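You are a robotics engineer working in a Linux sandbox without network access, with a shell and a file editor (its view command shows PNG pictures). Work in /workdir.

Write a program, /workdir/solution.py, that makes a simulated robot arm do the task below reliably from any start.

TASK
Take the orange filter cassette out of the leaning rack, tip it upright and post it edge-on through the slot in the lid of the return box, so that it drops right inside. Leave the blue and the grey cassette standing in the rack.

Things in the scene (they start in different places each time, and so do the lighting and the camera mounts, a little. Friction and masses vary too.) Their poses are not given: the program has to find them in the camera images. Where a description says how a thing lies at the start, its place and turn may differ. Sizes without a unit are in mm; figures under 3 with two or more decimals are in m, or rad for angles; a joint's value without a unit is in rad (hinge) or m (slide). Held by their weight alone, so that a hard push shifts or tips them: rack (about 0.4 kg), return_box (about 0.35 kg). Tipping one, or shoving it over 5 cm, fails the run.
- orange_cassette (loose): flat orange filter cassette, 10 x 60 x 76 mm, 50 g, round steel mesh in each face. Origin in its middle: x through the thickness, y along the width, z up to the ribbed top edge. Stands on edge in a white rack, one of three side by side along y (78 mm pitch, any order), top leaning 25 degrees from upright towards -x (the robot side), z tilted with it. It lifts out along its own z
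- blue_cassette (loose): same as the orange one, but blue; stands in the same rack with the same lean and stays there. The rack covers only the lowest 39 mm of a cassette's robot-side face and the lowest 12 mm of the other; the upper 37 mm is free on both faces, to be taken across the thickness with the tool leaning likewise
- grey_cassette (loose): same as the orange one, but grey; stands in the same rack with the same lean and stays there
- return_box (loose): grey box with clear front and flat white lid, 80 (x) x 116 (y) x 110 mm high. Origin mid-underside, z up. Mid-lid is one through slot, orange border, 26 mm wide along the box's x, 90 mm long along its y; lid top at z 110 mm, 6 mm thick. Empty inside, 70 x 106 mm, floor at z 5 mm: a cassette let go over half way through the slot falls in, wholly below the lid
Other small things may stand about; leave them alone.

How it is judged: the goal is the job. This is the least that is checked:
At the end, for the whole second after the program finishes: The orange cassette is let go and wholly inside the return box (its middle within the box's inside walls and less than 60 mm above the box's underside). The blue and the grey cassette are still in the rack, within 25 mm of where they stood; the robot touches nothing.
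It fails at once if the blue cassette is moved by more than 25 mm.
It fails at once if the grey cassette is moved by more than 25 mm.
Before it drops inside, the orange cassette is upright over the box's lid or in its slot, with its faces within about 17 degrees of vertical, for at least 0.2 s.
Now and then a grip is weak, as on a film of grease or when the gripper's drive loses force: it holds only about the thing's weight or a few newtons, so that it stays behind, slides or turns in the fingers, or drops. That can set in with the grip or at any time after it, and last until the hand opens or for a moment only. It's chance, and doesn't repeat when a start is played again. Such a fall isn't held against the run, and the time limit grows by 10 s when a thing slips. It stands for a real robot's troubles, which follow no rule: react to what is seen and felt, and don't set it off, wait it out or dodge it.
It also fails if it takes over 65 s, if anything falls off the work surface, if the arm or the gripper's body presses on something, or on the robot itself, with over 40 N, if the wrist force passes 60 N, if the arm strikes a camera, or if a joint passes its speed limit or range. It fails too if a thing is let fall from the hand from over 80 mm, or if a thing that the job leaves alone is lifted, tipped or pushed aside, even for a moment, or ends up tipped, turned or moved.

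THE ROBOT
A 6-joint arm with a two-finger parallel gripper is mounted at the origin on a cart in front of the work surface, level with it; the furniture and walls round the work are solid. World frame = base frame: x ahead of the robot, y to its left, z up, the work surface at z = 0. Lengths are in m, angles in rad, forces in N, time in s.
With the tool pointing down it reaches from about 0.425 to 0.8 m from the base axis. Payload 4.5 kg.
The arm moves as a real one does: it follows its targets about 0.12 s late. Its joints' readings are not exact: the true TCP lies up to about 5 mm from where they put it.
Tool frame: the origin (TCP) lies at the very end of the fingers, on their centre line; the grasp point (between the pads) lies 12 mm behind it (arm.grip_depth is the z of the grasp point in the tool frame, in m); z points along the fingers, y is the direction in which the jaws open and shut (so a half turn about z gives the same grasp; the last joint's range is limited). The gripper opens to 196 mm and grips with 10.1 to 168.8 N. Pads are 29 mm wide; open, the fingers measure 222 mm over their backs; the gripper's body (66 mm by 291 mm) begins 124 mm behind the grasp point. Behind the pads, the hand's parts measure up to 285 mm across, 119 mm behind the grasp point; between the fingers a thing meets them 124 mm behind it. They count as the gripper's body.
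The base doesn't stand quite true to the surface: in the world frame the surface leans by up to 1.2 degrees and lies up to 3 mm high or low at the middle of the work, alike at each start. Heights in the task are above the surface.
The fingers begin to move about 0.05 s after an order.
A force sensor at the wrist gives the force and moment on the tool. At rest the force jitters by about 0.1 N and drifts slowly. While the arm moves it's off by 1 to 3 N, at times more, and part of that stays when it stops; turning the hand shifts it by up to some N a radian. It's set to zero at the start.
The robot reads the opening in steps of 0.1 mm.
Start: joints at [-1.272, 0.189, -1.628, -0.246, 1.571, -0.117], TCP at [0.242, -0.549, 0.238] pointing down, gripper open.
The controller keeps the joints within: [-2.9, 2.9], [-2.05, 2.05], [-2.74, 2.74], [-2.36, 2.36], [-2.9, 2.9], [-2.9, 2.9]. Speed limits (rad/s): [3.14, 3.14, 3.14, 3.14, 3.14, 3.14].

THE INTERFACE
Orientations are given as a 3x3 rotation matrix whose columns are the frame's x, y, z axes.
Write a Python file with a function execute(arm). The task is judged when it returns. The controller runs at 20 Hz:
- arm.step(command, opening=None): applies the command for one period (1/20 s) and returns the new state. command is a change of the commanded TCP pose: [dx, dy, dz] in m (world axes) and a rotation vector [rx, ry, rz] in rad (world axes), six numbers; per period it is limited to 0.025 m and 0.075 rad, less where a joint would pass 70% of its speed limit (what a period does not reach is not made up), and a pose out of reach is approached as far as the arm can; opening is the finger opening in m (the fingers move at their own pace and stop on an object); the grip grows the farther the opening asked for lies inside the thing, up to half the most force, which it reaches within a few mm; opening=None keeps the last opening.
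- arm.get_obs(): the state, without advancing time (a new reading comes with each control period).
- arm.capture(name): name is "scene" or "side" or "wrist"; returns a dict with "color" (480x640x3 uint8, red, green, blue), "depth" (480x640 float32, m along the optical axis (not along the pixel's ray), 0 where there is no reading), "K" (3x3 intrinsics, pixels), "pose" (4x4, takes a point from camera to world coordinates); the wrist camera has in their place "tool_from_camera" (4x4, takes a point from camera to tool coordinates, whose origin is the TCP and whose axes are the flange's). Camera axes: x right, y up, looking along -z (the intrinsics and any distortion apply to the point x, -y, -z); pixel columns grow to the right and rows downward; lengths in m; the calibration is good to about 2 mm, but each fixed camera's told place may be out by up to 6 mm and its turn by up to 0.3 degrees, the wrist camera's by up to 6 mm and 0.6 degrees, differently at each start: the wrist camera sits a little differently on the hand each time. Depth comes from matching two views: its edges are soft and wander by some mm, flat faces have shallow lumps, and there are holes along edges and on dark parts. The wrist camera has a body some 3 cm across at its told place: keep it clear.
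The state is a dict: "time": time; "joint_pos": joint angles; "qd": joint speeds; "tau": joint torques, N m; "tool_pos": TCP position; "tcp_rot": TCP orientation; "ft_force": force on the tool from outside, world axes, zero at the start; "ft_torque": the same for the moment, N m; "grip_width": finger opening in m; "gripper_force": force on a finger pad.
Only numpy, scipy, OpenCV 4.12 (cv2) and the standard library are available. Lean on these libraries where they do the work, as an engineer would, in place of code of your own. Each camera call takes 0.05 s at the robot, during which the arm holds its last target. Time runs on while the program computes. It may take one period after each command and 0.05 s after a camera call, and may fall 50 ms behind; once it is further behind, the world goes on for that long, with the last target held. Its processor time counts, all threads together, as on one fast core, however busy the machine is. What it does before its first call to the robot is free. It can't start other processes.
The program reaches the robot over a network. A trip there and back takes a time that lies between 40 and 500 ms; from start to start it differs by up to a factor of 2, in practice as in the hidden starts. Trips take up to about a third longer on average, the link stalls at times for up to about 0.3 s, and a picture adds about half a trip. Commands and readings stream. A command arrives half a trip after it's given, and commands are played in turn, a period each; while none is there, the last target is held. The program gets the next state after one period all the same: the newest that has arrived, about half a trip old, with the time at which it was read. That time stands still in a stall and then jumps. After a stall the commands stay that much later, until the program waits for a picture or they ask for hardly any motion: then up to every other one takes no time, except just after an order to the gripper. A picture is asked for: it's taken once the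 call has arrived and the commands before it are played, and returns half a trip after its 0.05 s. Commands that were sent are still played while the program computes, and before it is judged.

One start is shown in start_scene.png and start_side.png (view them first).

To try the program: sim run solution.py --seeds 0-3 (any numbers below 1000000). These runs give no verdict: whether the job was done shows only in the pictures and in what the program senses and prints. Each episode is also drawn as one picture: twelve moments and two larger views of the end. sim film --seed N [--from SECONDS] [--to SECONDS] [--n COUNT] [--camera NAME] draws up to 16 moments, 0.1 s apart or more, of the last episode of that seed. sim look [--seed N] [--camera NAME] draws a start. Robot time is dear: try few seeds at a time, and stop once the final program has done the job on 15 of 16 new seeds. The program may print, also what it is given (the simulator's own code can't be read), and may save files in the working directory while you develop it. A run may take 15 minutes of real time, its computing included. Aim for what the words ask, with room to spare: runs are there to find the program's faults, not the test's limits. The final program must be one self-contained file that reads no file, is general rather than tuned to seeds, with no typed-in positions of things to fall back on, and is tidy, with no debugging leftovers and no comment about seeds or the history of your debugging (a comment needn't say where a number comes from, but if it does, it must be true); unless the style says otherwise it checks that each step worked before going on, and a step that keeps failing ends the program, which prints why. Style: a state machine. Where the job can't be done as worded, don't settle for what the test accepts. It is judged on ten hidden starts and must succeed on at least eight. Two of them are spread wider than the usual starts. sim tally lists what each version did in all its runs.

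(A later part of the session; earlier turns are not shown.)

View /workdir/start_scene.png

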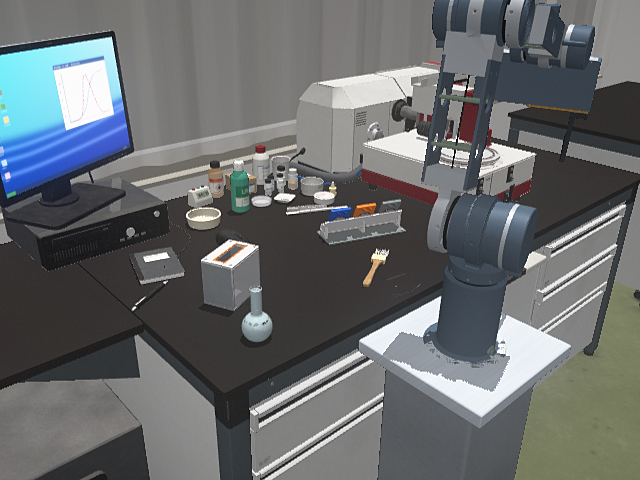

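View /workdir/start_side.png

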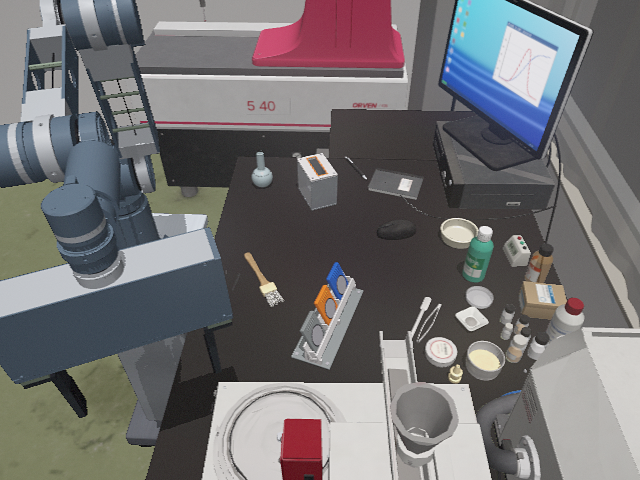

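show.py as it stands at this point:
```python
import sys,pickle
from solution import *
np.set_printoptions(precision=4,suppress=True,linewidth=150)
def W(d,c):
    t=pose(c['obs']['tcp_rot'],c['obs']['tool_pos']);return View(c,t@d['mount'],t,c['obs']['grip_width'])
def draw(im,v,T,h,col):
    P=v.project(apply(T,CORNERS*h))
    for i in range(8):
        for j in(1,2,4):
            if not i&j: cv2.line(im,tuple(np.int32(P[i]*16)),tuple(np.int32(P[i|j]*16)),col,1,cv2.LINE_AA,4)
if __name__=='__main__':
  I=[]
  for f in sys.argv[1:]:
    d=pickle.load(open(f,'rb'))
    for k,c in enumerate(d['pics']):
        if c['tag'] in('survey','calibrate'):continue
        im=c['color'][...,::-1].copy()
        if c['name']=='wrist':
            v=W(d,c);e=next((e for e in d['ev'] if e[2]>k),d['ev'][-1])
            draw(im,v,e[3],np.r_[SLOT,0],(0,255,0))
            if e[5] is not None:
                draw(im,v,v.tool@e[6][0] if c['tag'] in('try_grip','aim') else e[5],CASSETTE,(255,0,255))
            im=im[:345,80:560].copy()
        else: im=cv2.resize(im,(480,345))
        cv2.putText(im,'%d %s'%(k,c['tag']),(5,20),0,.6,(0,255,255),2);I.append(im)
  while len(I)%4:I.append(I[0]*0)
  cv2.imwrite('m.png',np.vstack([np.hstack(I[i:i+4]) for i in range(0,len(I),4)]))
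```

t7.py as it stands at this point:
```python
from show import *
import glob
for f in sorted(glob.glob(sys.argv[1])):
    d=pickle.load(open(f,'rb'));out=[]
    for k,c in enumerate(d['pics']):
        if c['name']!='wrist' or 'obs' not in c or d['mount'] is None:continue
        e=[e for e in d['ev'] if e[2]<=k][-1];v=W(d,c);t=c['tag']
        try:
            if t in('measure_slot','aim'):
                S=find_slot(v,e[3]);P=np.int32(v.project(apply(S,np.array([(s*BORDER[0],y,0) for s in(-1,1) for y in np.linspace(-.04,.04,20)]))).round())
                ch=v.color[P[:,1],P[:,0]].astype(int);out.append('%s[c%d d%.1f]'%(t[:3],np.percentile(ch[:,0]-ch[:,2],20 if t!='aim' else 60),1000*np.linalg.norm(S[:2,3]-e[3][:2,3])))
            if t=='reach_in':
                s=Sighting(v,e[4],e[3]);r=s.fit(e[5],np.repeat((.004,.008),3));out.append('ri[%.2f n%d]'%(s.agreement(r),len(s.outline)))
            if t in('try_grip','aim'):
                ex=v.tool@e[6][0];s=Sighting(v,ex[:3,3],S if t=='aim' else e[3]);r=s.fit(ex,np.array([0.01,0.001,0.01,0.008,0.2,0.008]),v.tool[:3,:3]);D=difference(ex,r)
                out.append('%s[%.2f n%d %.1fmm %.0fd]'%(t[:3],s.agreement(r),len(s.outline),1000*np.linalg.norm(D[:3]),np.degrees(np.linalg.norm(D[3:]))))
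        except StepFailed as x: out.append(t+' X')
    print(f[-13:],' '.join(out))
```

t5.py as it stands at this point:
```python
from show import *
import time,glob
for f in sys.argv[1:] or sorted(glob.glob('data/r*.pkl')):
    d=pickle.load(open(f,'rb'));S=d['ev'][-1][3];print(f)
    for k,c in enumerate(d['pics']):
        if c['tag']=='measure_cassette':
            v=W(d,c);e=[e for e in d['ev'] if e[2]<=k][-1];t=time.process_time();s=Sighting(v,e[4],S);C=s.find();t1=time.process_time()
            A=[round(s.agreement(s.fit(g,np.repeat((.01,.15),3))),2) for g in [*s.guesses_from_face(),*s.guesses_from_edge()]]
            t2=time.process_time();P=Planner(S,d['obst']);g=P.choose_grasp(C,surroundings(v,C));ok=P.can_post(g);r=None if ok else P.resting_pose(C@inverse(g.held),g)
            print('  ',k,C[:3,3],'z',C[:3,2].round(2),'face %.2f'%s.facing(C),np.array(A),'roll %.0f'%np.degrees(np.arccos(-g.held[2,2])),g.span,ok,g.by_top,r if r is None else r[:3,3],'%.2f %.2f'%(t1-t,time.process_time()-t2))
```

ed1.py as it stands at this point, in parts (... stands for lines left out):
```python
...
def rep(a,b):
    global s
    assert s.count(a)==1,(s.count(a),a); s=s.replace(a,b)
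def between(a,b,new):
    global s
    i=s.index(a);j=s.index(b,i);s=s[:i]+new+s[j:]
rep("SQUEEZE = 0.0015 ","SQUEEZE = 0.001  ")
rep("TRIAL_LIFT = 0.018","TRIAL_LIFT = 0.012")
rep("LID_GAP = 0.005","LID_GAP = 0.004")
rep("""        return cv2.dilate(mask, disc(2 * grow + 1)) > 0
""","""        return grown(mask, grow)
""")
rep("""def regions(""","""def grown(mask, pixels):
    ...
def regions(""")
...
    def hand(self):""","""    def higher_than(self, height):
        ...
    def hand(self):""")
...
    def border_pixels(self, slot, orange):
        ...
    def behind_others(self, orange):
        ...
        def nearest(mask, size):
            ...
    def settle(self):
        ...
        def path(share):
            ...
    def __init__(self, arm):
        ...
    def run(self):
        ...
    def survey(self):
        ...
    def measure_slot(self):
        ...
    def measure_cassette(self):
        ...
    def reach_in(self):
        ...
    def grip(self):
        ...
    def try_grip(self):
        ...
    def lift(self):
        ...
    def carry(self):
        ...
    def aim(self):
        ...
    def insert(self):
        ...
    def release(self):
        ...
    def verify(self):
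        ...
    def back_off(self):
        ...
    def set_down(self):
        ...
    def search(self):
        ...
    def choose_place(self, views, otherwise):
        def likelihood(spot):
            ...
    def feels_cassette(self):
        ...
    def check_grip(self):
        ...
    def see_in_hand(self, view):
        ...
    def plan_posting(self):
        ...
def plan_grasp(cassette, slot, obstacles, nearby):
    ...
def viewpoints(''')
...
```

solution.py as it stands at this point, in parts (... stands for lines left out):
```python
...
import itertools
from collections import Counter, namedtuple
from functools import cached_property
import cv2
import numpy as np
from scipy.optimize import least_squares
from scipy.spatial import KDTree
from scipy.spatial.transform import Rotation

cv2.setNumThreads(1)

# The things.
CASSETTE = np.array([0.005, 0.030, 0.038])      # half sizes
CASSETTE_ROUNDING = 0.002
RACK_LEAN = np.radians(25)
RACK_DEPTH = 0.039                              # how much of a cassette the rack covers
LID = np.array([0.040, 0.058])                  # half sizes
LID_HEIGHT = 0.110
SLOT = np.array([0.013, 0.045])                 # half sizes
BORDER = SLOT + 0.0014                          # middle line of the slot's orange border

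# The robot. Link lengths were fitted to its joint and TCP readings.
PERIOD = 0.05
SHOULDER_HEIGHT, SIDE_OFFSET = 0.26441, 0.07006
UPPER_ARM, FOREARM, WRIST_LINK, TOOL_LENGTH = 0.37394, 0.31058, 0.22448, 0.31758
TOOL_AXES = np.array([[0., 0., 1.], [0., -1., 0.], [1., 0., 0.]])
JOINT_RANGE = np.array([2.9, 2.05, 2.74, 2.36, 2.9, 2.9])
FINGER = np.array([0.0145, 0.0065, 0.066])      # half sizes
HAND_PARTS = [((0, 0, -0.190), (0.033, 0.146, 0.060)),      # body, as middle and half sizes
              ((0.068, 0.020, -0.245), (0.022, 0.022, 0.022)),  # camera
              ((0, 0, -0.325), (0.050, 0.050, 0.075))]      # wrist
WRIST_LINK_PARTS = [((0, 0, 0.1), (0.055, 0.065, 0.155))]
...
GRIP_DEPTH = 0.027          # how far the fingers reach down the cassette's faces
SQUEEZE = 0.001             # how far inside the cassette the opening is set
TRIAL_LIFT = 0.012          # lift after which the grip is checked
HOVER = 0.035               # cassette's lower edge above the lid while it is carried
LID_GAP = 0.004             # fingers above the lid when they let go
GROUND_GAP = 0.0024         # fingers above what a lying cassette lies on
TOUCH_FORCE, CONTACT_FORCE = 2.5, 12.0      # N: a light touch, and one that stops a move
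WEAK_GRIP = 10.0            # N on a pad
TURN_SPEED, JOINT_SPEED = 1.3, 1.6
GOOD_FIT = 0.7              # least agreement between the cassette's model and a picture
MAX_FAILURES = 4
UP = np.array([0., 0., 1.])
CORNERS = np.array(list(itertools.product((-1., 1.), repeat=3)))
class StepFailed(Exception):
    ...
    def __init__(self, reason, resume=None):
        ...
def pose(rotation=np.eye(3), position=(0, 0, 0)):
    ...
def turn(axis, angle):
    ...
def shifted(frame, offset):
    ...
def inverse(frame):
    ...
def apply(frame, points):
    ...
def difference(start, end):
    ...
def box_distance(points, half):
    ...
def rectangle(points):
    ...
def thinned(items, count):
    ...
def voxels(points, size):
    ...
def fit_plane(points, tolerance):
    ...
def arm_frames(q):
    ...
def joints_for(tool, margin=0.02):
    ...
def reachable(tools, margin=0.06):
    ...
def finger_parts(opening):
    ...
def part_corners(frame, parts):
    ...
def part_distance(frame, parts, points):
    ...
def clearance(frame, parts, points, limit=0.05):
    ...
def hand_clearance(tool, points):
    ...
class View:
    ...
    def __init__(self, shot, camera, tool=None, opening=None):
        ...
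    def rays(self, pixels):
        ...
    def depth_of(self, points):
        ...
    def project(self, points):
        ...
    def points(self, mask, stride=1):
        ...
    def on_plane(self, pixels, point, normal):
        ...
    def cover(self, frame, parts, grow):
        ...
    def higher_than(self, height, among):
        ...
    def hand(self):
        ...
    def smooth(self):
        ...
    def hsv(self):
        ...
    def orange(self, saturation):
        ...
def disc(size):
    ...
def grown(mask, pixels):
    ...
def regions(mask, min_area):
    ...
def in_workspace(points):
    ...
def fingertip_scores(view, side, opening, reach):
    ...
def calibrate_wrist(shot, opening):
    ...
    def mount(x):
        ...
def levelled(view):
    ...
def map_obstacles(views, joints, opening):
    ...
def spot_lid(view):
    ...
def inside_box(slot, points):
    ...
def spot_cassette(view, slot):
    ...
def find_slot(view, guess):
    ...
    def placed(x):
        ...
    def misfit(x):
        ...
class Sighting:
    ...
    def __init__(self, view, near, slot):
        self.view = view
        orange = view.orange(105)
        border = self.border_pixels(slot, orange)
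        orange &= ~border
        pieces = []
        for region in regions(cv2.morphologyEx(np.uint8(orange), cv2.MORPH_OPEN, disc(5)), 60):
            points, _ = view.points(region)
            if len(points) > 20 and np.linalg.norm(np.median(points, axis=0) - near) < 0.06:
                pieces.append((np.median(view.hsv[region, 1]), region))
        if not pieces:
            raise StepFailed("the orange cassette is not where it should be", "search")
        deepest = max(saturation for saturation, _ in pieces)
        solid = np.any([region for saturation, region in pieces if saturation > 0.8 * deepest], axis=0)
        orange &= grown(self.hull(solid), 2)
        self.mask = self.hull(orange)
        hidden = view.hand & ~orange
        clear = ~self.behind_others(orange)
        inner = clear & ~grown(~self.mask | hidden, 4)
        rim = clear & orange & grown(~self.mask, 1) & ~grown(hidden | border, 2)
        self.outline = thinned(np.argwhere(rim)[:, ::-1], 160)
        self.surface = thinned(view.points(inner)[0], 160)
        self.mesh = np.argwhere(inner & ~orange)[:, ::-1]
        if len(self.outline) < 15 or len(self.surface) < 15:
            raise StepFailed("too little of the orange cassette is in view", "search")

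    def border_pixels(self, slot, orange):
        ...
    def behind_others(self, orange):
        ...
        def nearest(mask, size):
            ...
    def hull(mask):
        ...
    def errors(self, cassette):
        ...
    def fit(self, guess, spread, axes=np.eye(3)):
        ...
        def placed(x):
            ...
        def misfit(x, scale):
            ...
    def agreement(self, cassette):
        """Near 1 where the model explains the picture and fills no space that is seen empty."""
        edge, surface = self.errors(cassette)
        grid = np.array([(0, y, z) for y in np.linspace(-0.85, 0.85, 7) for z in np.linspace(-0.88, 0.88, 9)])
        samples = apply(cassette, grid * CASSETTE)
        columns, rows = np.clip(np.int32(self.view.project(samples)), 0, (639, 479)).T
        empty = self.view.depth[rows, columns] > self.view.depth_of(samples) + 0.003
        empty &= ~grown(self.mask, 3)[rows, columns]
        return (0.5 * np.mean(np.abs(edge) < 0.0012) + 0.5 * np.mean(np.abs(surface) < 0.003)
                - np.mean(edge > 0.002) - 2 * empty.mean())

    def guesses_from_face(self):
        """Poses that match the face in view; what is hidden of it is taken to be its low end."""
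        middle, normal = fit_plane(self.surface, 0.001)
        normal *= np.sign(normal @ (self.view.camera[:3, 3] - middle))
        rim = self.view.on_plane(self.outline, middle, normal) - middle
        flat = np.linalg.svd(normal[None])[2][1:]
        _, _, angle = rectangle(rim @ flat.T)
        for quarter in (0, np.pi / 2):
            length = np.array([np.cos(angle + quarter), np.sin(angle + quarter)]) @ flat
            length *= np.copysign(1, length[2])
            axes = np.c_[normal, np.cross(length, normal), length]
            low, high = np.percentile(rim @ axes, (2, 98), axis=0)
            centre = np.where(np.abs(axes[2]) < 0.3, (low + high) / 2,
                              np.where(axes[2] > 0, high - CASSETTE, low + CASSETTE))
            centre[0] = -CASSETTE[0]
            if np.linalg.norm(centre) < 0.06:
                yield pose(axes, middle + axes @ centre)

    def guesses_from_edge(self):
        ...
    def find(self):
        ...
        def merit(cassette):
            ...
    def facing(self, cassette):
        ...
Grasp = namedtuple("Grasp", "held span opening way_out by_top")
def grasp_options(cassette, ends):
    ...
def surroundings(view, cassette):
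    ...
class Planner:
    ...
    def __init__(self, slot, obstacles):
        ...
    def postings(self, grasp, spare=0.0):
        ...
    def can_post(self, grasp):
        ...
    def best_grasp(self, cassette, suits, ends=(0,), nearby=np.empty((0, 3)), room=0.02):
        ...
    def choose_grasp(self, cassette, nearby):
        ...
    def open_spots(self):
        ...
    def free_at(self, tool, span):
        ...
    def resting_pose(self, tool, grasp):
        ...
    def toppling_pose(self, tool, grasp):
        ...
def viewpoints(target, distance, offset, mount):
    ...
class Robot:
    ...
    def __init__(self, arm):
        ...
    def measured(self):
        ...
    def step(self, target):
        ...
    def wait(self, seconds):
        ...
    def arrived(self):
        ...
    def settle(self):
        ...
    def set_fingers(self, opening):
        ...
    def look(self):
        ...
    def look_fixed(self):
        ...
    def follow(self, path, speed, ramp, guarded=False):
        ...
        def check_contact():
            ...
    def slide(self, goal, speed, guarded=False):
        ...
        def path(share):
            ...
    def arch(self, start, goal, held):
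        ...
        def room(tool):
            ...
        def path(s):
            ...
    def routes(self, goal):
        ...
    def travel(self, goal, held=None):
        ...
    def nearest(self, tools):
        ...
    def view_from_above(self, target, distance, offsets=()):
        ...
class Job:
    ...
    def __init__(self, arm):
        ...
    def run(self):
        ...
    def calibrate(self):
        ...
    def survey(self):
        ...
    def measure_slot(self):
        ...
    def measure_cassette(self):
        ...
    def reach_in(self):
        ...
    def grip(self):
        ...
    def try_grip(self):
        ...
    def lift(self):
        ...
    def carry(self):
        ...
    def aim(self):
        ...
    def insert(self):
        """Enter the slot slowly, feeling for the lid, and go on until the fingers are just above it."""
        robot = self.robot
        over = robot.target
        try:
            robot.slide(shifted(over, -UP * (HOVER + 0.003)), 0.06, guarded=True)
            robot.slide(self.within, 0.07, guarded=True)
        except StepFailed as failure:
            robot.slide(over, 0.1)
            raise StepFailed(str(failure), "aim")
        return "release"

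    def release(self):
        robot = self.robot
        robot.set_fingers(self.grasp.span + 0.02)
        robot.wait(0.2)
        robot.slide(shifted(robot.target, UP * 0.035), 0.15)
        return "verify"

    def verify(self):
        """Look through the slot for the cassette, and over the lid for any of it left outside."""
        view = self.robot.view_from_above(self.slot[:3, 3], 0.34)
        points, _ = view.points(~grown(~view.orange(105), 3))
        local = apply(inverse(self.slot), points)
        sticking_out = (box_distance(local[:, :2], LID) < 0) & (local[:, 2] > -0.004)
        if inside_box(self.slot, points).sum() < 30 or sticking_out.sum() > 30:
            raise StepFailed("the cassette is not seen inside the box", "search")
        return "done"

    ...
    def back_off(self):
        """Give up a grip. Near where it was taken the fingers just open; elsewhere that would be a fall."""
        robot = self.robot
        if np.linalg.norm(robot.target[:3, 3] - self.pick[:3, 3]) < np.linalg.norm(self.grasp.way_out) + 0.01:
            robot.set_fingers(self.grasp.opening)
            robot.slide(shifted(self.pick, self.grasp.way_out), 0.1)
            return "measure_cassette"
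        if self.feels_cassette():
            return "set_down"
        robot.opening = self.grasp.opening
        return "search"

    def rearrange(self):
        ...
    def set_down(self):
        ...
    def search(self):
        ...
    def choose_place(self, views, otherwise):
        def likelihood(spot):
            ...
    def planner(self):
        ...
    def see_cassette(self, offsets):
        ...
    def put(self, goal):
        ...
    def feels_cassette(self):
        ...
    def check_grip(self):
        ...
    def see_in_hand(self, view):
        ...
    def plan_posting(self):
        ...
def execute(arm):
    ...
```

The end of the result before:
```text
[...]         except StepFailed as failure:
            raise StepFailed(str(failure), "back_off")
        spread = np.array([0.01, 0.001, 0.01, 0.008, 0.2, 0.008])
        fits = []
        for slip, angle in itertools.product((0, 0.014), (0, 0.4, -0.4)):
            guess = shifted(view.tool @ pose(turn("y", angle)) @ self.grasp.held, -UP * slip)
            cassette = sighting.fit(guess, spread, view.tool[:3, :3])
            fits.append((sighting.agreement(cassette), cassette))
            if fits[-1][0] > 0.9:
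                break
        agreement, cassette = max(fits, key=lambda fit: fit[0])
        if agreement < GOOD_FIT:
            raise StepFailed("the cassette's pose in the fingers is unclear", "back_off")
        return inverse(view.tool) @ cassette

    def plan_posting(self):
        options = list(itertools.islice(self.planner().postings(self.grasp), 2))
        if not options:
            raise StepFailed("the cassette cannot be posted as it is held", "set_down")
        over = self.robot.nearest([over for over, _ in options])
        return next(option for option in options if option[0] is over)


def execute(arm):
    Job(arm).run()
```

```bash
cd /workdir; cat > t8.py <<'E'
from show import *
I=[]
for f in ['old/r21781669.pkl','old/r18433_84.pkl','old/r19035_530.pkl','old/r18811_287.pkl']:
    d=pickle.load(open(f,'rb'))
    k=[k for k,c in enumerate(d['pics']) if c['tag']=='reach_in'][0];c=d['pics'][k]
    v=W(d,c);e=[e for e in d['ev'] if e[2]<=k][-1]
    s=Sighting(v,e[4],e[3]);r=s.fit(e[5],np.repeat((.004,.008),3));ed,su=s.errors(r)
    print(s.agreement(r),np.mean(abs(ed)<.0012),np.mean(abs(su)<.003),np.mean(ed>.002),difference(e[5],r))
    im=c['color'][...,::-1].copy();im[s.outline[:,1],s.outline[:,0]]=np.where((abs(ed)<.0012)[:,None],(0,255,0),(0,0,255))
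    p=np.int32(v.project(s.surface).round());im[p[:,1],p[:,0]]=np.where((abs(su)<.003)[:,None],(255,0,0),(255,0,255))
    dd=v.depth;b=cv2.applyColorMap(np.clip((dd-.2)/.2*255,0,255).astype(np.uint8),cv2.COLORMAP_JET);b[dd==0]=0
    I.append(cv2.resize(np.hstack([im[140:340,255:315],b[140:340,255:315]]),None,fx=4,fy=4,interpolation=0))
cv2.imwrite('m.png',np.hstack(I))
E
python3 t8.py
```

View /workdir/m.png

```text
0.853448275862069 0.7068965517241379 1.0 0.0 [ 0.0018 -0.0001 -0.0003 -0.0048 -0.019   0.0013]
0.8993288590604027 0.7986577181208053 1.0 0.0 [ 0.0026  0.0005 -0.0001 -0.006  -0.0252 -0.0042]
0.9044117647058824 0.8088235294117647 1.0 0.0 [ 0.0015 -0.0006 -0.0005 -0.0033 -0.0164 -0.0028]
0.9115646258503401 0.8231292517006803 1.0 0.0 [-0.0004 -0.0001 -0.0015 -0.0015 -0.0128 -0.0018]
```

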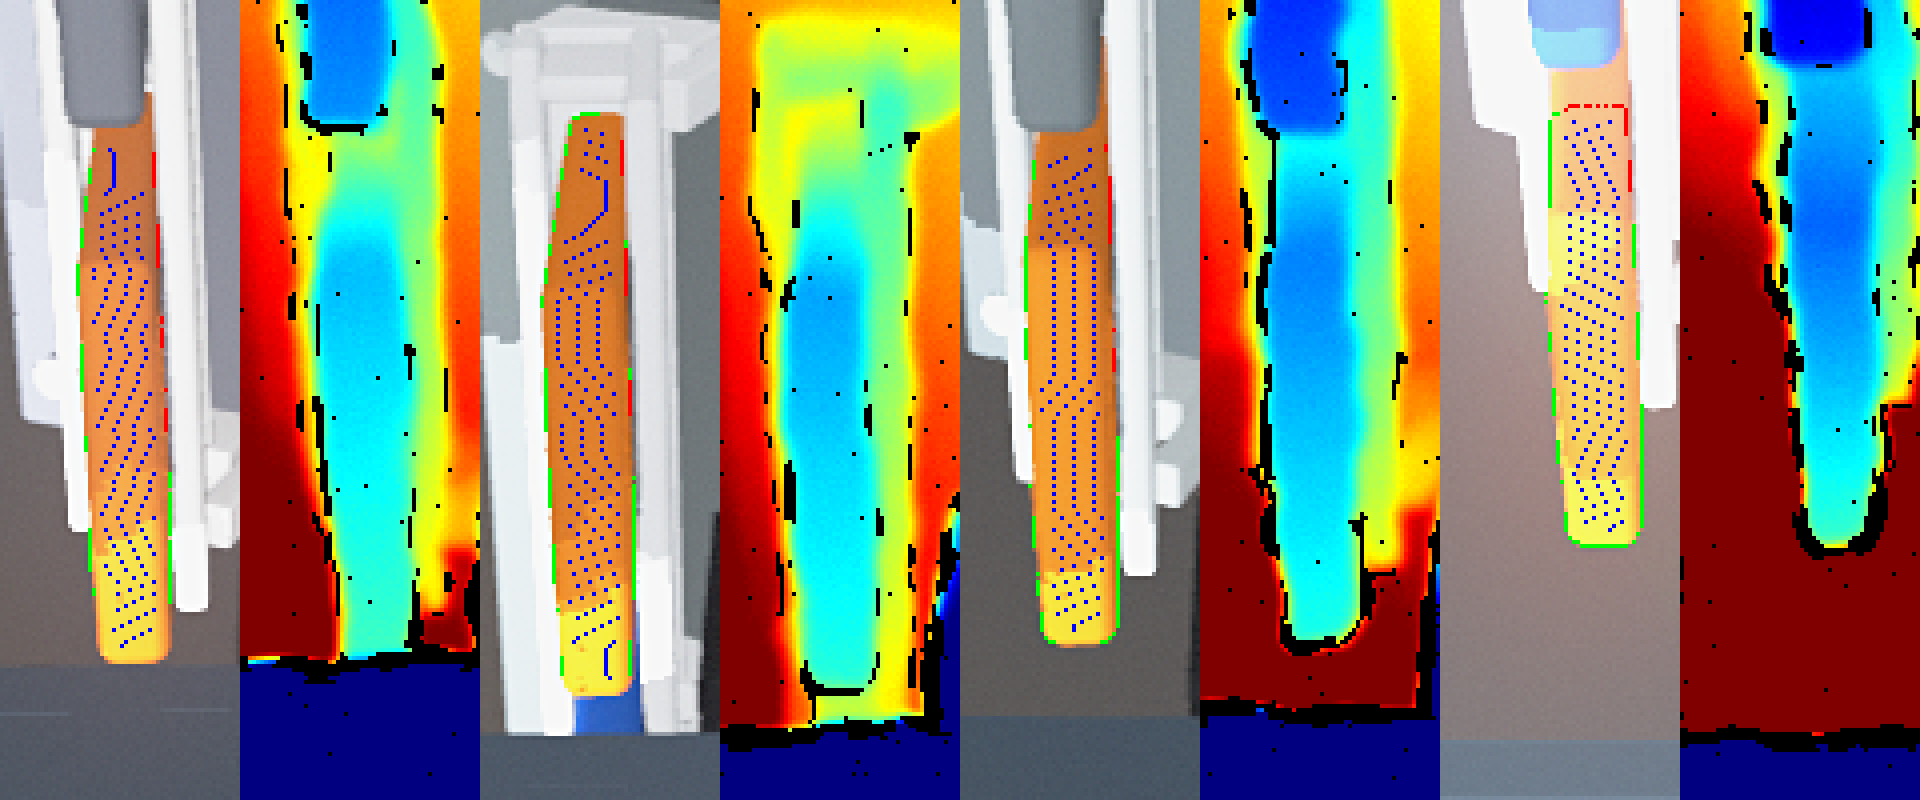

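```bash
cd /workdir; cat > ed7.py <<'E'
exec(open('ed1.py').read().split('rep("SQUEEZE')[0])
rep("RACK_LEAN = np.radians(25)\n","")
rep("""        orange = view.orange(105)
        border =""","""        points, pixels = view.points(view.orange(50))
        columns, rows = pixels[np.linalg.norm(points - near, axis=1) < 0.06].T
        if len(rows) < 60:
            raise StepFailed("the orange cassette is not where it should be", "search")
        orange = view.orange(min(105, int(0.6 * np.median(view.hsv[rows, columns, 1]))))    # glare dulls it
        border =""")
rep("""            raise StepFailed("the orange cassette is not where it should be", "search")
        deepest""","""            raise StepFailed("nothing orange there is solid enough to be the cassette", "search")
        deepest""")
rep("~grown(~view.orange(105), 3)","~grown(~view.orange(70), 3)")
rep("""            robot.slide(self.within, 0.07, guarded=True)
""","""            if self.feels_cassette():
                robot.slide(self.within, 0.07, guarded=True)
            else:
                print("insert: the cassette has left the fingers on its way into the slot")
""")
rep("""        return "verify"

    def verify""","""        return "verify"

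    def verify""")
open('solution.py','w').write(s)
E
python3 ed7.py; sed -i 's/RACK_LEAN/np.radians(25)/' t3.py; python3 t8.py; python3 t7.py 'old/*.pkl' | cut -c1-200; python3 t3.py 100; python3 -m pyflakes solution.py 2>&1 | head; sim run solution.py --seeds 100-105
```

```text
0.853448275862069 0.7068965517241379 1.0 0.0 [ 0.0018 -0.0001 -0.0003 -0.0048 -0.019   0.0013]
0.8993288590604027 0.7986577181208053 1.0 0.0 [ 0.0026  0.0005 -0.0001 -0.006  -0.0252 -0.0042]
0.9044117647058824 0.8088235294117647 1.0 0.0 [ 0.0015 -0.0006 -0.0005 -0.0033 -0.0164 -0.0028]
0.9393939393939394 0.8787878787878788 1.0 0.0 [-0.0004 -0.0001 -0.0015 -0.0027 -0.0116  0.0004]
17871_479.pkl mea[c158 d4.0] ri[0.87 n114] try[0.96 n56 1.8mm 1d] aim[c151 d0.9] aim X ri[1.00 n156] try[1.00 n163 1.0mm 2d] aim[c165 d2.0] aim[1.00 n161 0.9mm 2d]
17875_479.pkl mea[c144 d4.5] ri[1.00 n134] try[1.00 n61 0.4mm 0d] aim[c192 d0.8] aim X ri[1.00 n165] try[1.00 n150 0.5mm 1d] aim[c203 d3.0] aim[1.00 n140 0.3mm 0d]
18379_425.pkl mea[c174 d7.6] ri[1.00 n166] try[1.00 n34 0.9mm 1d] aim[c180 d0.5] aim X ri[1.00 n153] try[1.00 n157 0.4mm 1d]
18428_937.pkl mea[c164 d3.2] ri[1.00 n142] try[1.00 n45 1.0mm 0d] aim[c197 d0.6] aim X ri[0.58 n143] ri[1.00 n105] try[1.00 n69 0.7mm 1d] aim[c199 d3.7] aim[1.00 n45 0.9mm 0d]
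r18433_84.pkl mea[c161 d4.0] ri[0.90 n149] try[1.00 n75 1.2mm 1d] aim[c185 d1.5] aim X ri[1.00 n234] try[1.00 n199 0.6mm 1d] ri[1.00 n155] try[0.99 n135 0.4mm 0d] aim[c205 d2.9] aim[0.99 n138 0.4mm 0d
18777_425.pkl mea[c174 d7.6] ri[1.00 n123] try[1.00 n43 1.0mm 0d] aim[c183 d0.8] aim X ri[1.00 n172] try[1.00 n204 0.6mm 2d] ri[1.00 n174] try[1.00 n170 0.2mm 1d] ri[1.00 n107] try[1.00 n71 0.4mm 0d] 
r18787_50.pkl 
18811_287.pkl mea[c132 d2.0] ri[0.94 n132] try_grip X aim[c157 d0.8] aim X ri[0.99 n159] try[1.00 n178 0.3mm 1d]
18822_607.pkl mea[c187 d6.5] ri[0.99 n167] try[1.00 n44 0.9mm 1d] aim[c197 d3.0] aim X ri[0.99 n139] try[1.00 n143 1.5mm 2d] aim[c196 d1.0] aim[1.00 n141 1.5mm 2d]
r18959_50.pkl mea[c196 d11.1] ri[1.00 n163] try[0.79 n79 4.9mm 2d] ri[1.00 n187] try[1.00 n64 0.9mm 0d] aim[c192 d0.9] aim[1.00 n31 0.7mm 0d]
18989_159.pkl mea[c124 d7.6] ri[1.00 n164] try[1.00 n43 0.8mm 0d] aim[c140 d0.6] aim[1.00 n30 7.2mm 0d]
19005_205.pkl mea[c118 d3.5] ri[1.00 n113] try[1.00 n48 0.9mm 1d] aim[c146 d0.9] aim X ri[1.00 n128] try[0.99 n150 0.5mm 0d] aim[c157 d2.3] aim[1.00 n122 0.3mm 1d]
19035_530.pkl mea[c157 d4.4] ri[0.90 n136] try[0.90 n34 1.2mm 2d] aim[c192 d1.8] aim[-0.49 n31 15.6mm 1d] ri[0.99 n162] try[0.90 n172 7.4mm 1d] ri[1.00 n181] try[1.00 n166 5.7mm 9d] ri[1.00 n178] try[
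r21756191.pkl mea[c149 d5.6] ri[0.93 n138] try[1.00 n26 0.7mm 1d] aim[c148 d1.1] aim[1.00 n44 5.3mm 0d]
r21756260.pkl mea[c197 d6.6] ri[1.00 n132] try[1.00 n28 0.7mm 0d] aim[c181 d1.0] aim[1.00 n41 4.8mm 1d]
r21781669.pkl mea[c158 d4.0] ri[0.85 n116] try[1.00 n40 1.2mm 1d] aim[c151 d1.0] aim[1.00 n37 1.1mm 1d]
r21781794.pkl mea[c170 d8.1] ri[1.00 n116] try[1.00 n34 0.6mm 0d] aim[c197 d1.8] aim[1.00 n45 0.7mm 0d]
seed 100: ran (26.04 s, 0.1 s of it while the program computed)
  peaks (forces smoothed over 0.04 s; joint_speed as a share of its limit): {'wrist_N': 3.08, 'joint_speed': 0.31}
  printed:
    Done after 24.6 s: the orange cassette is in the box.
seed 101: ran (24.46 s, 0.22 s of it while the program computed)
  peaks (forces smoothed over 0.04 s; joint_speed as a share of its limit): {'wrist_N': 3.18, 'joint_speed': 0.28}
  printed:
    Done after 23.0 s: the orange cassette is in the box.
seed 102: ran (27.03 s, 0.1 s of it while the program computed)
  peaks (forces smoothed over 0.04 s; joint_speed as a share of its limit): {'wrist_N': 3.11, 'joint_speed': 0.38}
  printed:
    Done after 25.6 s: the orange cassette is in the box.
seed 103: ran (25.05 s, 0.23 s of it while the program computed)
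  peaks (forces smoothed over 0.04 s; joint_speed as a share of its limit): {'wrist_N': 3.16, 'joint_speed': 0.33}
  printed:
    Done after 23.6 s: the orange cassette is in the box.
seed 104: ran (26.37 s, 0.21 s of it while the program computed)
  peaks (forces smoothed over 0.04 s; joint_speed as a share of its limit): {'wrist_N': 3.06, 'joint_speed': 0.33}
  printed:
    Done after 24.9 s: the orange cassette is in the box.
seed 105: ran (24.52 s, 0.2 s of it while the program computed)
  peaks (forces smoothed over 0.04 s; joint_speed as a share of its limit): {'wrist_N': 3.44, 'joint_speed': 0.29}
  printed:
    Done after 23.1 s: the orange cassette is in the box.
seed 100 drawn, picture: /workdir/pics/film_29_100.png
seed 101 drawn, picture: /workdir/pics/film_29_101.png
seed 102 drawn, picture: /workdir/pics/film_29_102.png
seed 103 drawn, picture: /workdir/pics/film_29_103.png
seed 104 drawn, picture: /workdir/pics/film_29_104.png
seed 105 drawn, picture: /workdir/pics/film_29_105.png
6 run
Traceback (most recent call last):
  File "/workdir/t3.py", line 4, in <module>
    d=pickle.load(open('data/r21781794.pkl','rb'));V=[levelled(View(c,c['pose'])) for c in d['pics'][1:3]]
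                  ~~~~^^^^^^^^^^^^^^^^^^^^^^^^^^^
FileNotFoundError: [Errno 2] No such file or directory: 'data/r21781794.pkl'
```

```bash
cd /workdir; sed -i 's|data/r21781794|old/r21781794|' t3.py; python3 -c "
from show import *
d=pickle.load(open('old/r18811_287.pkl','rb'))
k=[k for k,c in enumerate(d['pics']) if c['tag']=='try_grip'][0];c=d['pics'][k];v=W(d,c);e=[e for e in d['ev'] if e[2]<=k][-1];ex=v.tool@e[6][0]
s=Sighting.__new__(Sighting)
try:s.__init__(v,ex[:3,3],e[3])
except StepFailed as x:print(x)
print(len(s.outline),len(s.surface))
im=c['color'][...,::-1].copy();o=im.copy();im[s.mask]//=2;im[s.outline[:,1],s.outline[:,0]]=(0,255,0);draw(o,v,ex,CASSETTE,(255,0,255))
cv2.imwrite('m.png',cv2.resize(np.hstack([x[140:340,230:330] for x in (c['color'][...,::-1],im,o)]),None,fx=4,fy=4,interpolation=0))
"
```

View /workdir/m.png

```text
too little of the orange cassette is in view
12 173
```

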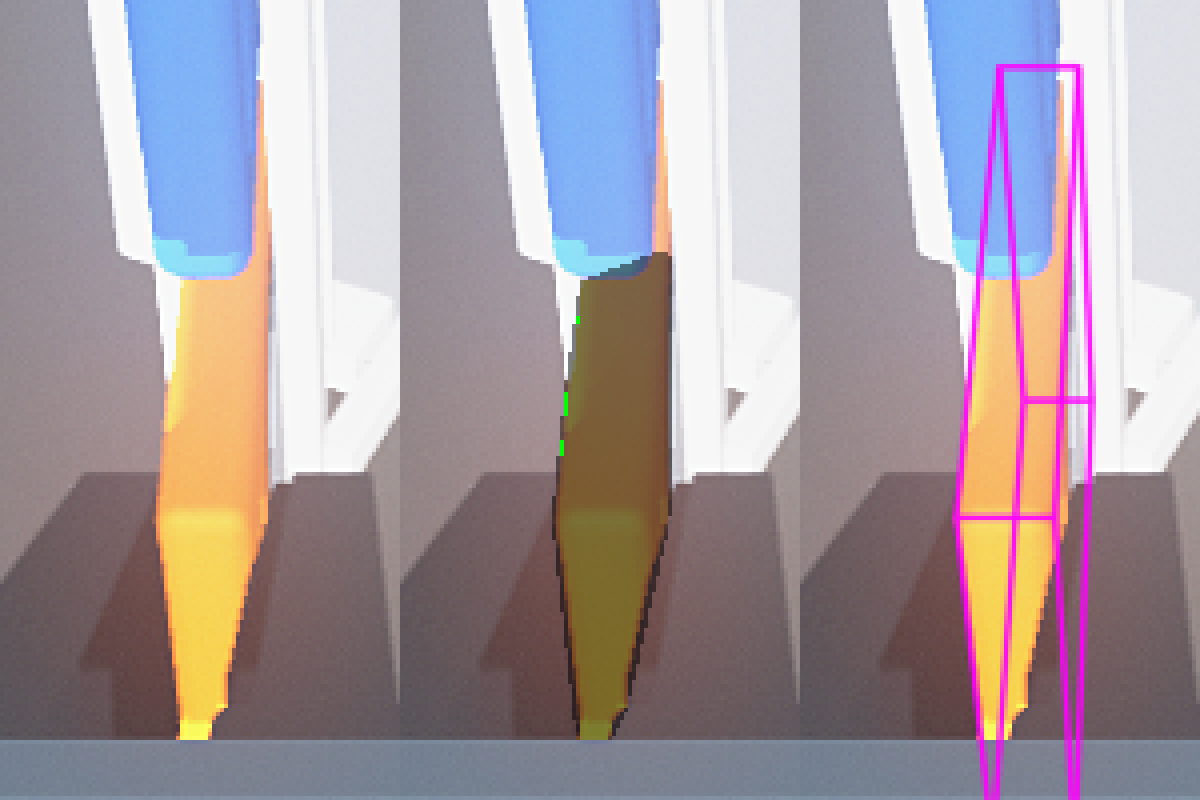

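```bash
cd /workdir; cat > ed8.py <<'E'
exec(open('ed1.py').read().split('rep("SQUEEZE')[0])
rep("if len(self.outline) < 15 or len(self.surface) < 15:","if len(self.surface) < 20:")
between("        return (0.5 * np.mean(np.abs(edge)","\n    def guesses_from_face",'''        count = max(len(edge), 40)      # a mostly hidden outline has less say
        outline = 0.5 * np.sum(np.abs(edge) > 0.0012) / count + np.sum(edge > 0.002) / count
        return 1 - outline - (1 - 0.5 * len(edge) / count) * np.mean(np.abs(surface) > 0.003) - 2 * empty.mean()
''')
rep("""        count = max(len(edge), 40)      # a mostly hidden outline has less say
        outline = 0.5 * np.sum(np.abs(edge) > 0.0012) / count + np.sum(edge > 0.002) / count
        return 1 - outline - (1 - 0.5 * len(edge) / count) * np.mean(np.abs(surface) > 0.003) - 2 * empty.mean()
""","""        count = max(len(edge), 40)      # a mostly hidden outline has less say
        off_outline = (0.5 * np.sum(np.abs(edge) > 0.0012) + np.sum(edge > 0.002)) / count
        off_surface = (1 - 0.5 * len(edge) / count) * np.mean(np.abs(surface) > 0.003)
        return 1 - off_outline - off_surface - 2 * empty.mean()
""")
rep("""        middle, normal = fit_plane(self.surface, 0.001)
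""","""        if len(self.outline) < 15:
            return
        middle, normal = fit_plane(self.surface, 0.001)
""")
open('solution.py','w').write(s)
E
python3 ed8.py; python3 t7.py 'old/*.pkl' | grep -o "try[^ ]* [^ ]* [^ ]*\|ri\[[^ ]*" | tr '\n' ';'; echo; python3 -c "
from show import *
d=pickle.load(open('old/r18811_287.pkl','rb'))
k=[k for k,c in enumerate(d['pics']) if c['tag']=='try_grip'][0];c=d['pics'][k];v=W(d,c);e=[e for e in d['ev'] if e[2]<=k][-1];ex=v.tool@e[6][0]
s=Sighting(v,ex[:3,3],e[3]);s.outline=s.outline[:0];r=s.fit(ex,np.array([0.01,0.001,0.01,0.008,0.2,0.008]),v.tool[:3,:3]);print(difference(ex,r),s.agreement(r))"; python3 t5.py old/r18*.pkl 2>&1| grep -v ^old | cut -c1-130 | tail -32; python3 t3.py 100; sed -n '/^class Sighting/,/^def grasp_options/p' solution.py
```

```text
ri[0.87;try[0.96 n56 1.8mm;ri[1.00;try[1.00 n163 1.0mm;ri[1.00;try[1.00 n61 0.4mm;ri[1.00;try[1.00 n150 0.5mm;ri[1.00;try[1.00 n34 0.9mm;ri[1.00;try[1.00 n157 0.4mm;ri[1.00;try[1.00 n45 1.0mm;ri[0.58;ri[1.00;try[1.00 n69 0.7mm;ri[0.90;try[1.00 n75 1.2mm;ri[1.00;try[1.00 n199 0.6mm;ri[1.00;try[0.99 n135 0.4mm;ri[1.00;try[1.00 n43 1.0mm;ri[1.00;try[1.00 n204 0.6mm;ri[1.00;try[1.00 n170 0.2mm;ri[1.00;try[1.00 n71 0.4mm;ri[0.94;try[1.00 n12 0.9mm;ri[0.99;try[1.00 n178 0.3mm;ri[0.99;try[1.00 n44 0.9mm;ri[0.99;try[1.00 n143 1.5mm;ri[1.00;try[0.79 n79 4.9mm;ri[1.00;try[1.00 n64 0.9mm;ri[1.00;try[1.00 n43 0.8mm;ri[1.00;try[1.00 n48 0.9mm;ri[1.00;try[0.99 n150 0.5mm;ri[0.90;try[0.91 n34 1.2mm;ri[0.99;try[0.90 n172 7.4mm;ri[1.00;try[1.00 n166 5.7mm;ri[1.00;try[1.00 n141 1.9mm;ri[0.93;try[1.00 n26 0.7mm;ri[1.00;try[1.00 n28 0.7mm;ri[0.85;try[1.00 n40 1.2mm;ri[1.00;try[1.00 n34 0.6mm;
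[ 0.0006  0.0003 -0.0001 -0.0072  0.001  -0.0025] 1.0
   4 [ 0.5691 -0.2234  0.0542] z [-0.38  0.13  0.92] face 0.48 [0.36 1.   1.   0.38] roll 15 0.01 True True None 0.09 0.02
   11 [0.675  0.0236 0.0045] z [0.97 0.26 0.  ] face 0.99 [-0.38  1.   -0.12  0.82] roll 90 0.076 False False [ 0.44   -0.0061  0.
   17 [ 0.4426 -0.0135  0.0042] z [ 0.97  0.25 -0.01] face 0.99 [-0.45  1.   -0.13  0.83] roll 90 0.05999999999999999 False False 
   21 [ 0.4424 -0.0134  0.0039] z [ 0.97  0.25 -0.01] face 0.99 [-0.45  0.99 -0.14  0.83] roll 90 0.05999999999999999 False False 
   25 [ 0.4424 -0.0134  0.0038] z [ 0.97  0.25 -0.01] face 0.99 [-0.45  1.   -0.21  0.82] roll 90 0.05999999999999999 False False 
   29 [ 0.4425 -0.0135  0.0039] z [ 0.97  0.25 -0.02] face 0.99 [-0.45  1.   -0.14  0.82] roll 90 0.05999999999999999 False False 
   4 [ 0.5172 -0.2323  0.0527] z [-0.4   0.05  0.92] face 0.49 [0.32 1.   1.   0.33] roll 15 0.01 True True None 0.08 0.01
   11 [0.5432 0.1774 0.0375] z [-0.01 -0.02  1.  ] face 0.14 [0.4  0.47 1.   0.47] roll 15 0.01 True True None 0.07 0.01
   15 [0.5431 0.1772 0.0371] z [-0.01 -0.02  1.  ] face 0.13 [0.91 0.46 1.   0.49] roll 15 0.01 True True None 0.09 0.01
   17 [0.5436 0.1775 0.0373] z [-0.01 -0.02  1.  ] face 0.15 [0.84 0.52 1.   0.5 ] roll 15 0.01 True True None 0.07 0.01
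   4 [ 0.5933 -0.2906  0.0519] z [-0.38  0.13  0.92] face 0.47 [0.36 1.   1.   0.39] roll 15 0.01 True True None 0.08 0.01
   11 [0.6163 0.0549 0.0032] z [-0.5   0.87  0.  ] face 0.99 [-0.07  1.   -0.18  0.86] roll 90 0.076 False False [0.4785 0.0377 0.
   14 [0.469  0.0393 0.0033] z [-0.51  0.86  0.  ] face 0.99 [-0.36  0.99 -0.12  0.87] roll 45 0.06 True True None 0.08 0.01
   4 [ 0.569  -0.2229  0.0543] z [-0.38  0.13  0.92] face 0.50 [0.32 0.99 0.99 0.34] roll 15 0.01 True True None 0.09 0.01
   11 [0.669  0.029  0.0041] z [1.   0.09 0.01] face 0.98 [-0.48  1.   -0.11  0.76] roll 90 0.076 False False [ 0.44   -0.0065  0.
   14 [ 0.442  -0.0069  0.0047] z [0.82 0.57 0.  ] face 1.00 [-0.45  1.   -0.19  0.84] roll 55 0.06 False True [ 0.4375 -0.0117  0
   17 [ 0.4388 -0.0057  0.0364] z [-0.02 -0.02  1.  ] face 0.10 [0.48 0.41 1.   0.48] roll 15 0.01 True True None 0.07 0.01
   18 [ 0.4373 -0.006   0.0374] z [-0.01 -0.01  1.  ] face 0.37 [0.5  1.   1.   0.38] roll 15 0.01 True True None 0.07 0.01
   4 [ 0.4993 -0.0279  0.0569] z [-0.41 -0.    0.91] face 0.48 [0.4 1.  1.  0.4] roll 35 0.01 True True None 0.08 0.03
   11 [0.2925 0.0931 0.0053] z [0.96 0.27 0.01] face 1.00 [-0.37  0.92  0.12  0.74] roll 90 0.076 False False [ 0.6431 -0.0623  0.
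   4 [ 0.5039 -0.281   0.0536] z [-0.38  0.13  0.92] face 0.50 [0.37 0.99 0.99 0.36] roll 15 0.01 True True None 0.08 0.01
   11 [ 0.5933 -0.1077  0.0027] z [ 0.05  1.   -0.01] face 0.99 [-0.25  0.99 -0.08  0.85] roll 30 0.06 True True None 0.08 0.01
   4 [ 0.5122 -0.355   0.0533] z [-0.39  0.09  0.92] face 0.49 [0.36 0.99 0.99 0.43] roll 15 0.01 True True None 0.07 0.01
   7 [ 0.5122 -0.355   0.0534] z [-0.38  0.09  0.92] face 0.51 [0.4  1.   1.   0.38] roll 15 0.01 True True None 0.07 0.01
   4 [ 0.5055 -0.1362  0.0514] z [-0.38 -0.17  0.91] face 0.47 [0.33 1.   1.   0.33] roll 15 0.01 True True None 0.07 0.01
Counter({'ok': 98}) [0.8773 0.8738 0.721 ] [15.  15.  26.5 40. ] [12.75 15.2  17.2 ]
class Sighting:
    """The orange cassette as one wrist view shows it: its outline and points on its surface."""

    def __init__(self, view, near, slot):
        self.view = view
        points, pixels = view.points(view.orange(50))
        columns, rows = pixels[np.linalg.norm(points - near, axis=1) < 0.06].T
        if len(rows) < 60:
            raise StepFailed("the orange cassette is not where it should be", "search")
        orange = view.orange(min(105, int(0.6 * np.median(view.hsv[rows, columns, 1]))))    # glare dulls it
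        border = self.border_pixels(slot, orange)
        orange &= ~border
        pieces = []
        for region in regions(cv2.morphologyEx(np.uint8(orange), cv2.MORPH_OPEN, disc(5)), 60):
            points, _ = view.points(region)
            if len(points) > 20 and np.linalg.norm(np.median(points, axis=0) - near) < 0.06:
                pieces.append((np.median(view.hsv[region, 1]), region))
        if not pieces:
            raise StepFailed("nothing orange there is solid enough to be the cassette", "search")
        deepest = max(saturation for saturation, _ in pieces)
        solid = np.any([region for saturation, region in pieces if saturation > 0.8 * deepest], axis=0)
        orange &= grown(self.hull(solid), 2)
        self.mask = self.hull(orange)
        hidden = view.hand & ~orange
        clear = ~self.behind_others(orange)
        inner = clear & ~grown(~self.mask | hidden, 4)
        rim = clear & orange & grown(~self.mask, 1) & ~grown(hidden | border, 2)
        self.outline = thinned(np.argwhere(rim)[:, ::-1], 160)
        self.surface = thinned(view.points(inner)[0], 160)
        self.mesh = np.argwhere(inner & ~orange)[:, ::-1]
        if len(self.surface) < 20:
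            raise StepFailed("too little of the orange cassette is in view", "search")

    def border_pixels(self, slot, orange):
        """The orange pixels that may belong to the slot's border."""
        pixels = np.argwhere(orange & ~self.view.higher_than(slot[2, 3] + 0.005, orange))
        local = apply(inverse(slot), self.view.on_plane(pixels[:, ::-1], slot[:3, 3], UP))
        mask = np.zeros_like(orange)
        mask[tuple(pixels[np.abs(box_distance(local[:, :2], BORDER)) < 0.004].T)] = True
        return mask

    def behind_others(self, orange):
        """Pixels next to something that stands well in front of the cassette."""
        def nearest(mask, size):
            depth = np.where(mask & (self.view.depth > 0), self.view.depth, np.float32(9))
            return cv2.erode(depth, np.ones((size, size), np.uint8))

        own = nearest(~grown(~orange, 3), 17)
        return (own < 9) & (nearest(~self.mask & ~self.view.hand, 13) < own - 0.012)

    @staticmethod
    def hull(mask):
        outline = cv2.convexHull(cv2.findNonZero(np.uint8(mask)))
        return cv2.fillConvexPoly(np.zeros(mask.shape, np.uint8), outline, 1) > 0

    def errors(self, cassette):
        """Distances of the outline from the model's outline, and of the points from its surface."""
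        core = CASSETTE - CASSETTE_ROUNDING
        corners = self.view.project(apply(cassette, CORNERS * core))
        corners = corners[cv2.convexHull(np.float32(corners), returnPoints=False)[:, 0]]
        sides = np.roll(corners, -1, axis=0) - corners
        offsets = self.outline[:, None] - corners
        share = np.clip((offsets * sides).sum(axis=2) / (sides ** 2).sum(axis=1), 0, 1)
        gaps = np.linalg.norm(offsets - share[..., None] * sides, axis=2).min(axis=1)
        outside = (offsets[..., 0] * sides[:, 1] - offsets[..., 1] * sides[:, 0] > 0).any(axis=1)
        scale = self.view.depth_of(cassette[:3, 3]) / self.view.K[0, 0]
        return ((np.where(outside, gaps, -gaps) + 0.5) * scale - CASSETTE_ROUNDING,
                box_distance(apply(inverse(cassette), self.surface), core) - CASSETTE_ROUNDING)

    def fit(self, guess, spread, axes=np.eye(3)):
        """Pose that fits best near a guess that is good to `spread` along and about `axes`."""
        def placed(x):
            step = x * spread
            return pose(cv2.Rodrigues(axes @ step[3:])[0] @ guess[:3, :3], guess[:3, 3] + axes @ step[:3])

        def misfit(x, scale):
            edge, surface = self.errors(placed(x))
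            edge, surface = edge / scale, surface / (scale + 0.0008)
            # An outline well inside the model's is the edge of something in front of it.
            edge /= np.where(edge < 0, np.sqrt(1 + edge ** 2 / 4), (1 + edge ** 2) ** 0.25)
            return np.r_[0.5 * edge, 0.3 * surface / (1 + surface ** 2) ** 0.25, x]

        x = np.zeros(6)
        for scale in (0.0015, 0.0005):
            x = least_squares(misfit, x, args=(scale,), max_nfev=12, ftol=1e-3).x
        return placed(x)

    def agreement(self, cassette):
        """Near 1 where the model explains the picture and fills no space that is seen empty."""
        edge, surface = self.errors(cassette)
        grid = np.array([(0, y, z) for y in np.linspace(-0.85, 0.85, 7) for z in np.linspace(-0.88, 0.88, 9)])
        samples = apply(cassette, grid * CASSETTE)
        columns, rows = np.clip(np.int32(self.view.project(samples)), 0, (639, 479)).T
        empty = self.view.depth[rows, columns] > self.view.depth_of(samples) + 0.003
        empty &= ~grown(self.mask, 3)[rows, columns]
        count = max(len(edge), 40)      # a mostly hidden outline has less say
        off_outline = (0.5 * np.sum(np.abs(edge) > 0.0012) + np.sum(edge > 0.002)) / count
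        off_surface = (1 - 0.5 * len(edge) / count) * np.mean(np.abs(surface) > 0.003)
        return 1 - off_outline - off_surface - 2 * empty.mean()

    def guesses_from_face(self):
        """Poses that match the face in view; what is hidden of it is taken to be its low end."""
        if len(self.outline) < 15:
            return
        middle, normal = fit_plane(self.surface, 0.001)
        normal *= np.sign(normal @ (self.view.camera[:3, 3] - middle))
        rim = self.view.on_plane(self.outline, middle, normal) - middle
        flat = np.linalg.svd(normal[None])[2][1:]
        _, _, angle = rectangle(rim @ flat.T)
        for quarter in (0, np.pi / 2):
            length = np.array([np.cos(angle + quarter), np.sin(angle + quarter)]) @ flat
            length *= np.copysign(1, length[2])
            axes = np.c_[normal, np.cross(length, normal), length]
            low, high = np.percentile(rim @ axes, (2, 98), axis=0)
            centre = np.where(np.abs(axes[2]) < 0.3, (low + high) / 2,
                              np.where(axes[2] > 0, high - CASSETTE, low + CASSETTE))
            centre[0] = -CASSETTE[0]
            if np.linalg.norm(centre) < 0.06:
                yield pose(axes, middle + axes @ centre)

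    def guesses_from_edge(self):
        """Poses standing on a short or a long edge, under the highest points seen."""
        top = np.percentile(self.surface[:, 2], 90)
        middle, _, yaw = rectangle(self.surface[self.surface[:, 2] > top - 0.005, :2])
        for roll, half_height in ((0, CASSETTE[2]), (np.pi / 2, CASSETTE[1])):
            yield pose(turn("z", yaw) @ turn("x", roll), [*middle, top - half_height])

    def find(self):
        """Pose of the cassette however it lies."""
        def merit(cassette):
            sunk = -apply(cassette, CORNERS * CASSETTE)[:, 2].min()
            return self.agreement(cassette) - (sunk > 0.012)

        guesses = itertools.chain(self.guesses_from_face(), self.guesses_from_edge())
        cassette = max((self.fit(guess, np.repeat((0.01, 0.15), 3)) for guess in guesses), key=merit)
        upside_down = cassette[2, 2] < 0
        if len(self.mesh) > 50 and self.facing(cassette) > 0.25:
            # The mesh is off-centre, away from the ribbed top edge.
            normal = cassette[:3, 0] * np.sign(apply(inverse(cassette), self.view.camera[:3, 3])[0])
            mesh = self.view.on_plane(self.mesh, cassette[:3, 3] + CASSETTE[0] * normal, normal)
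            upside_down = apply(inverse(cassette), mesh)[:, 2].mean() > 0
        return cassette @ pose(turn("x", np.pi * upside_down))

    def facing(self, cassette):
        """1 when the camera looks straight at a face, 0 when it sees the cassette edge-on."""
        camera = apply(inverse(cassette), self.view.camera[:3, 3])
        return abs(camera[0]) / np.linalg.norm(camera)


# ---------------------------------------------------------------- planning

# `held` is the cassette's pose in the tool frame and `span` its size between the jaws; `way_out` is the
# straight move that frees it, and the fingers' way in; `by_top` tells that its ribbed end is gripped.
Grasp = namedtuple("Grasp", "held span opening way_out by_top")


def grasp_options(cassette, ends):
```

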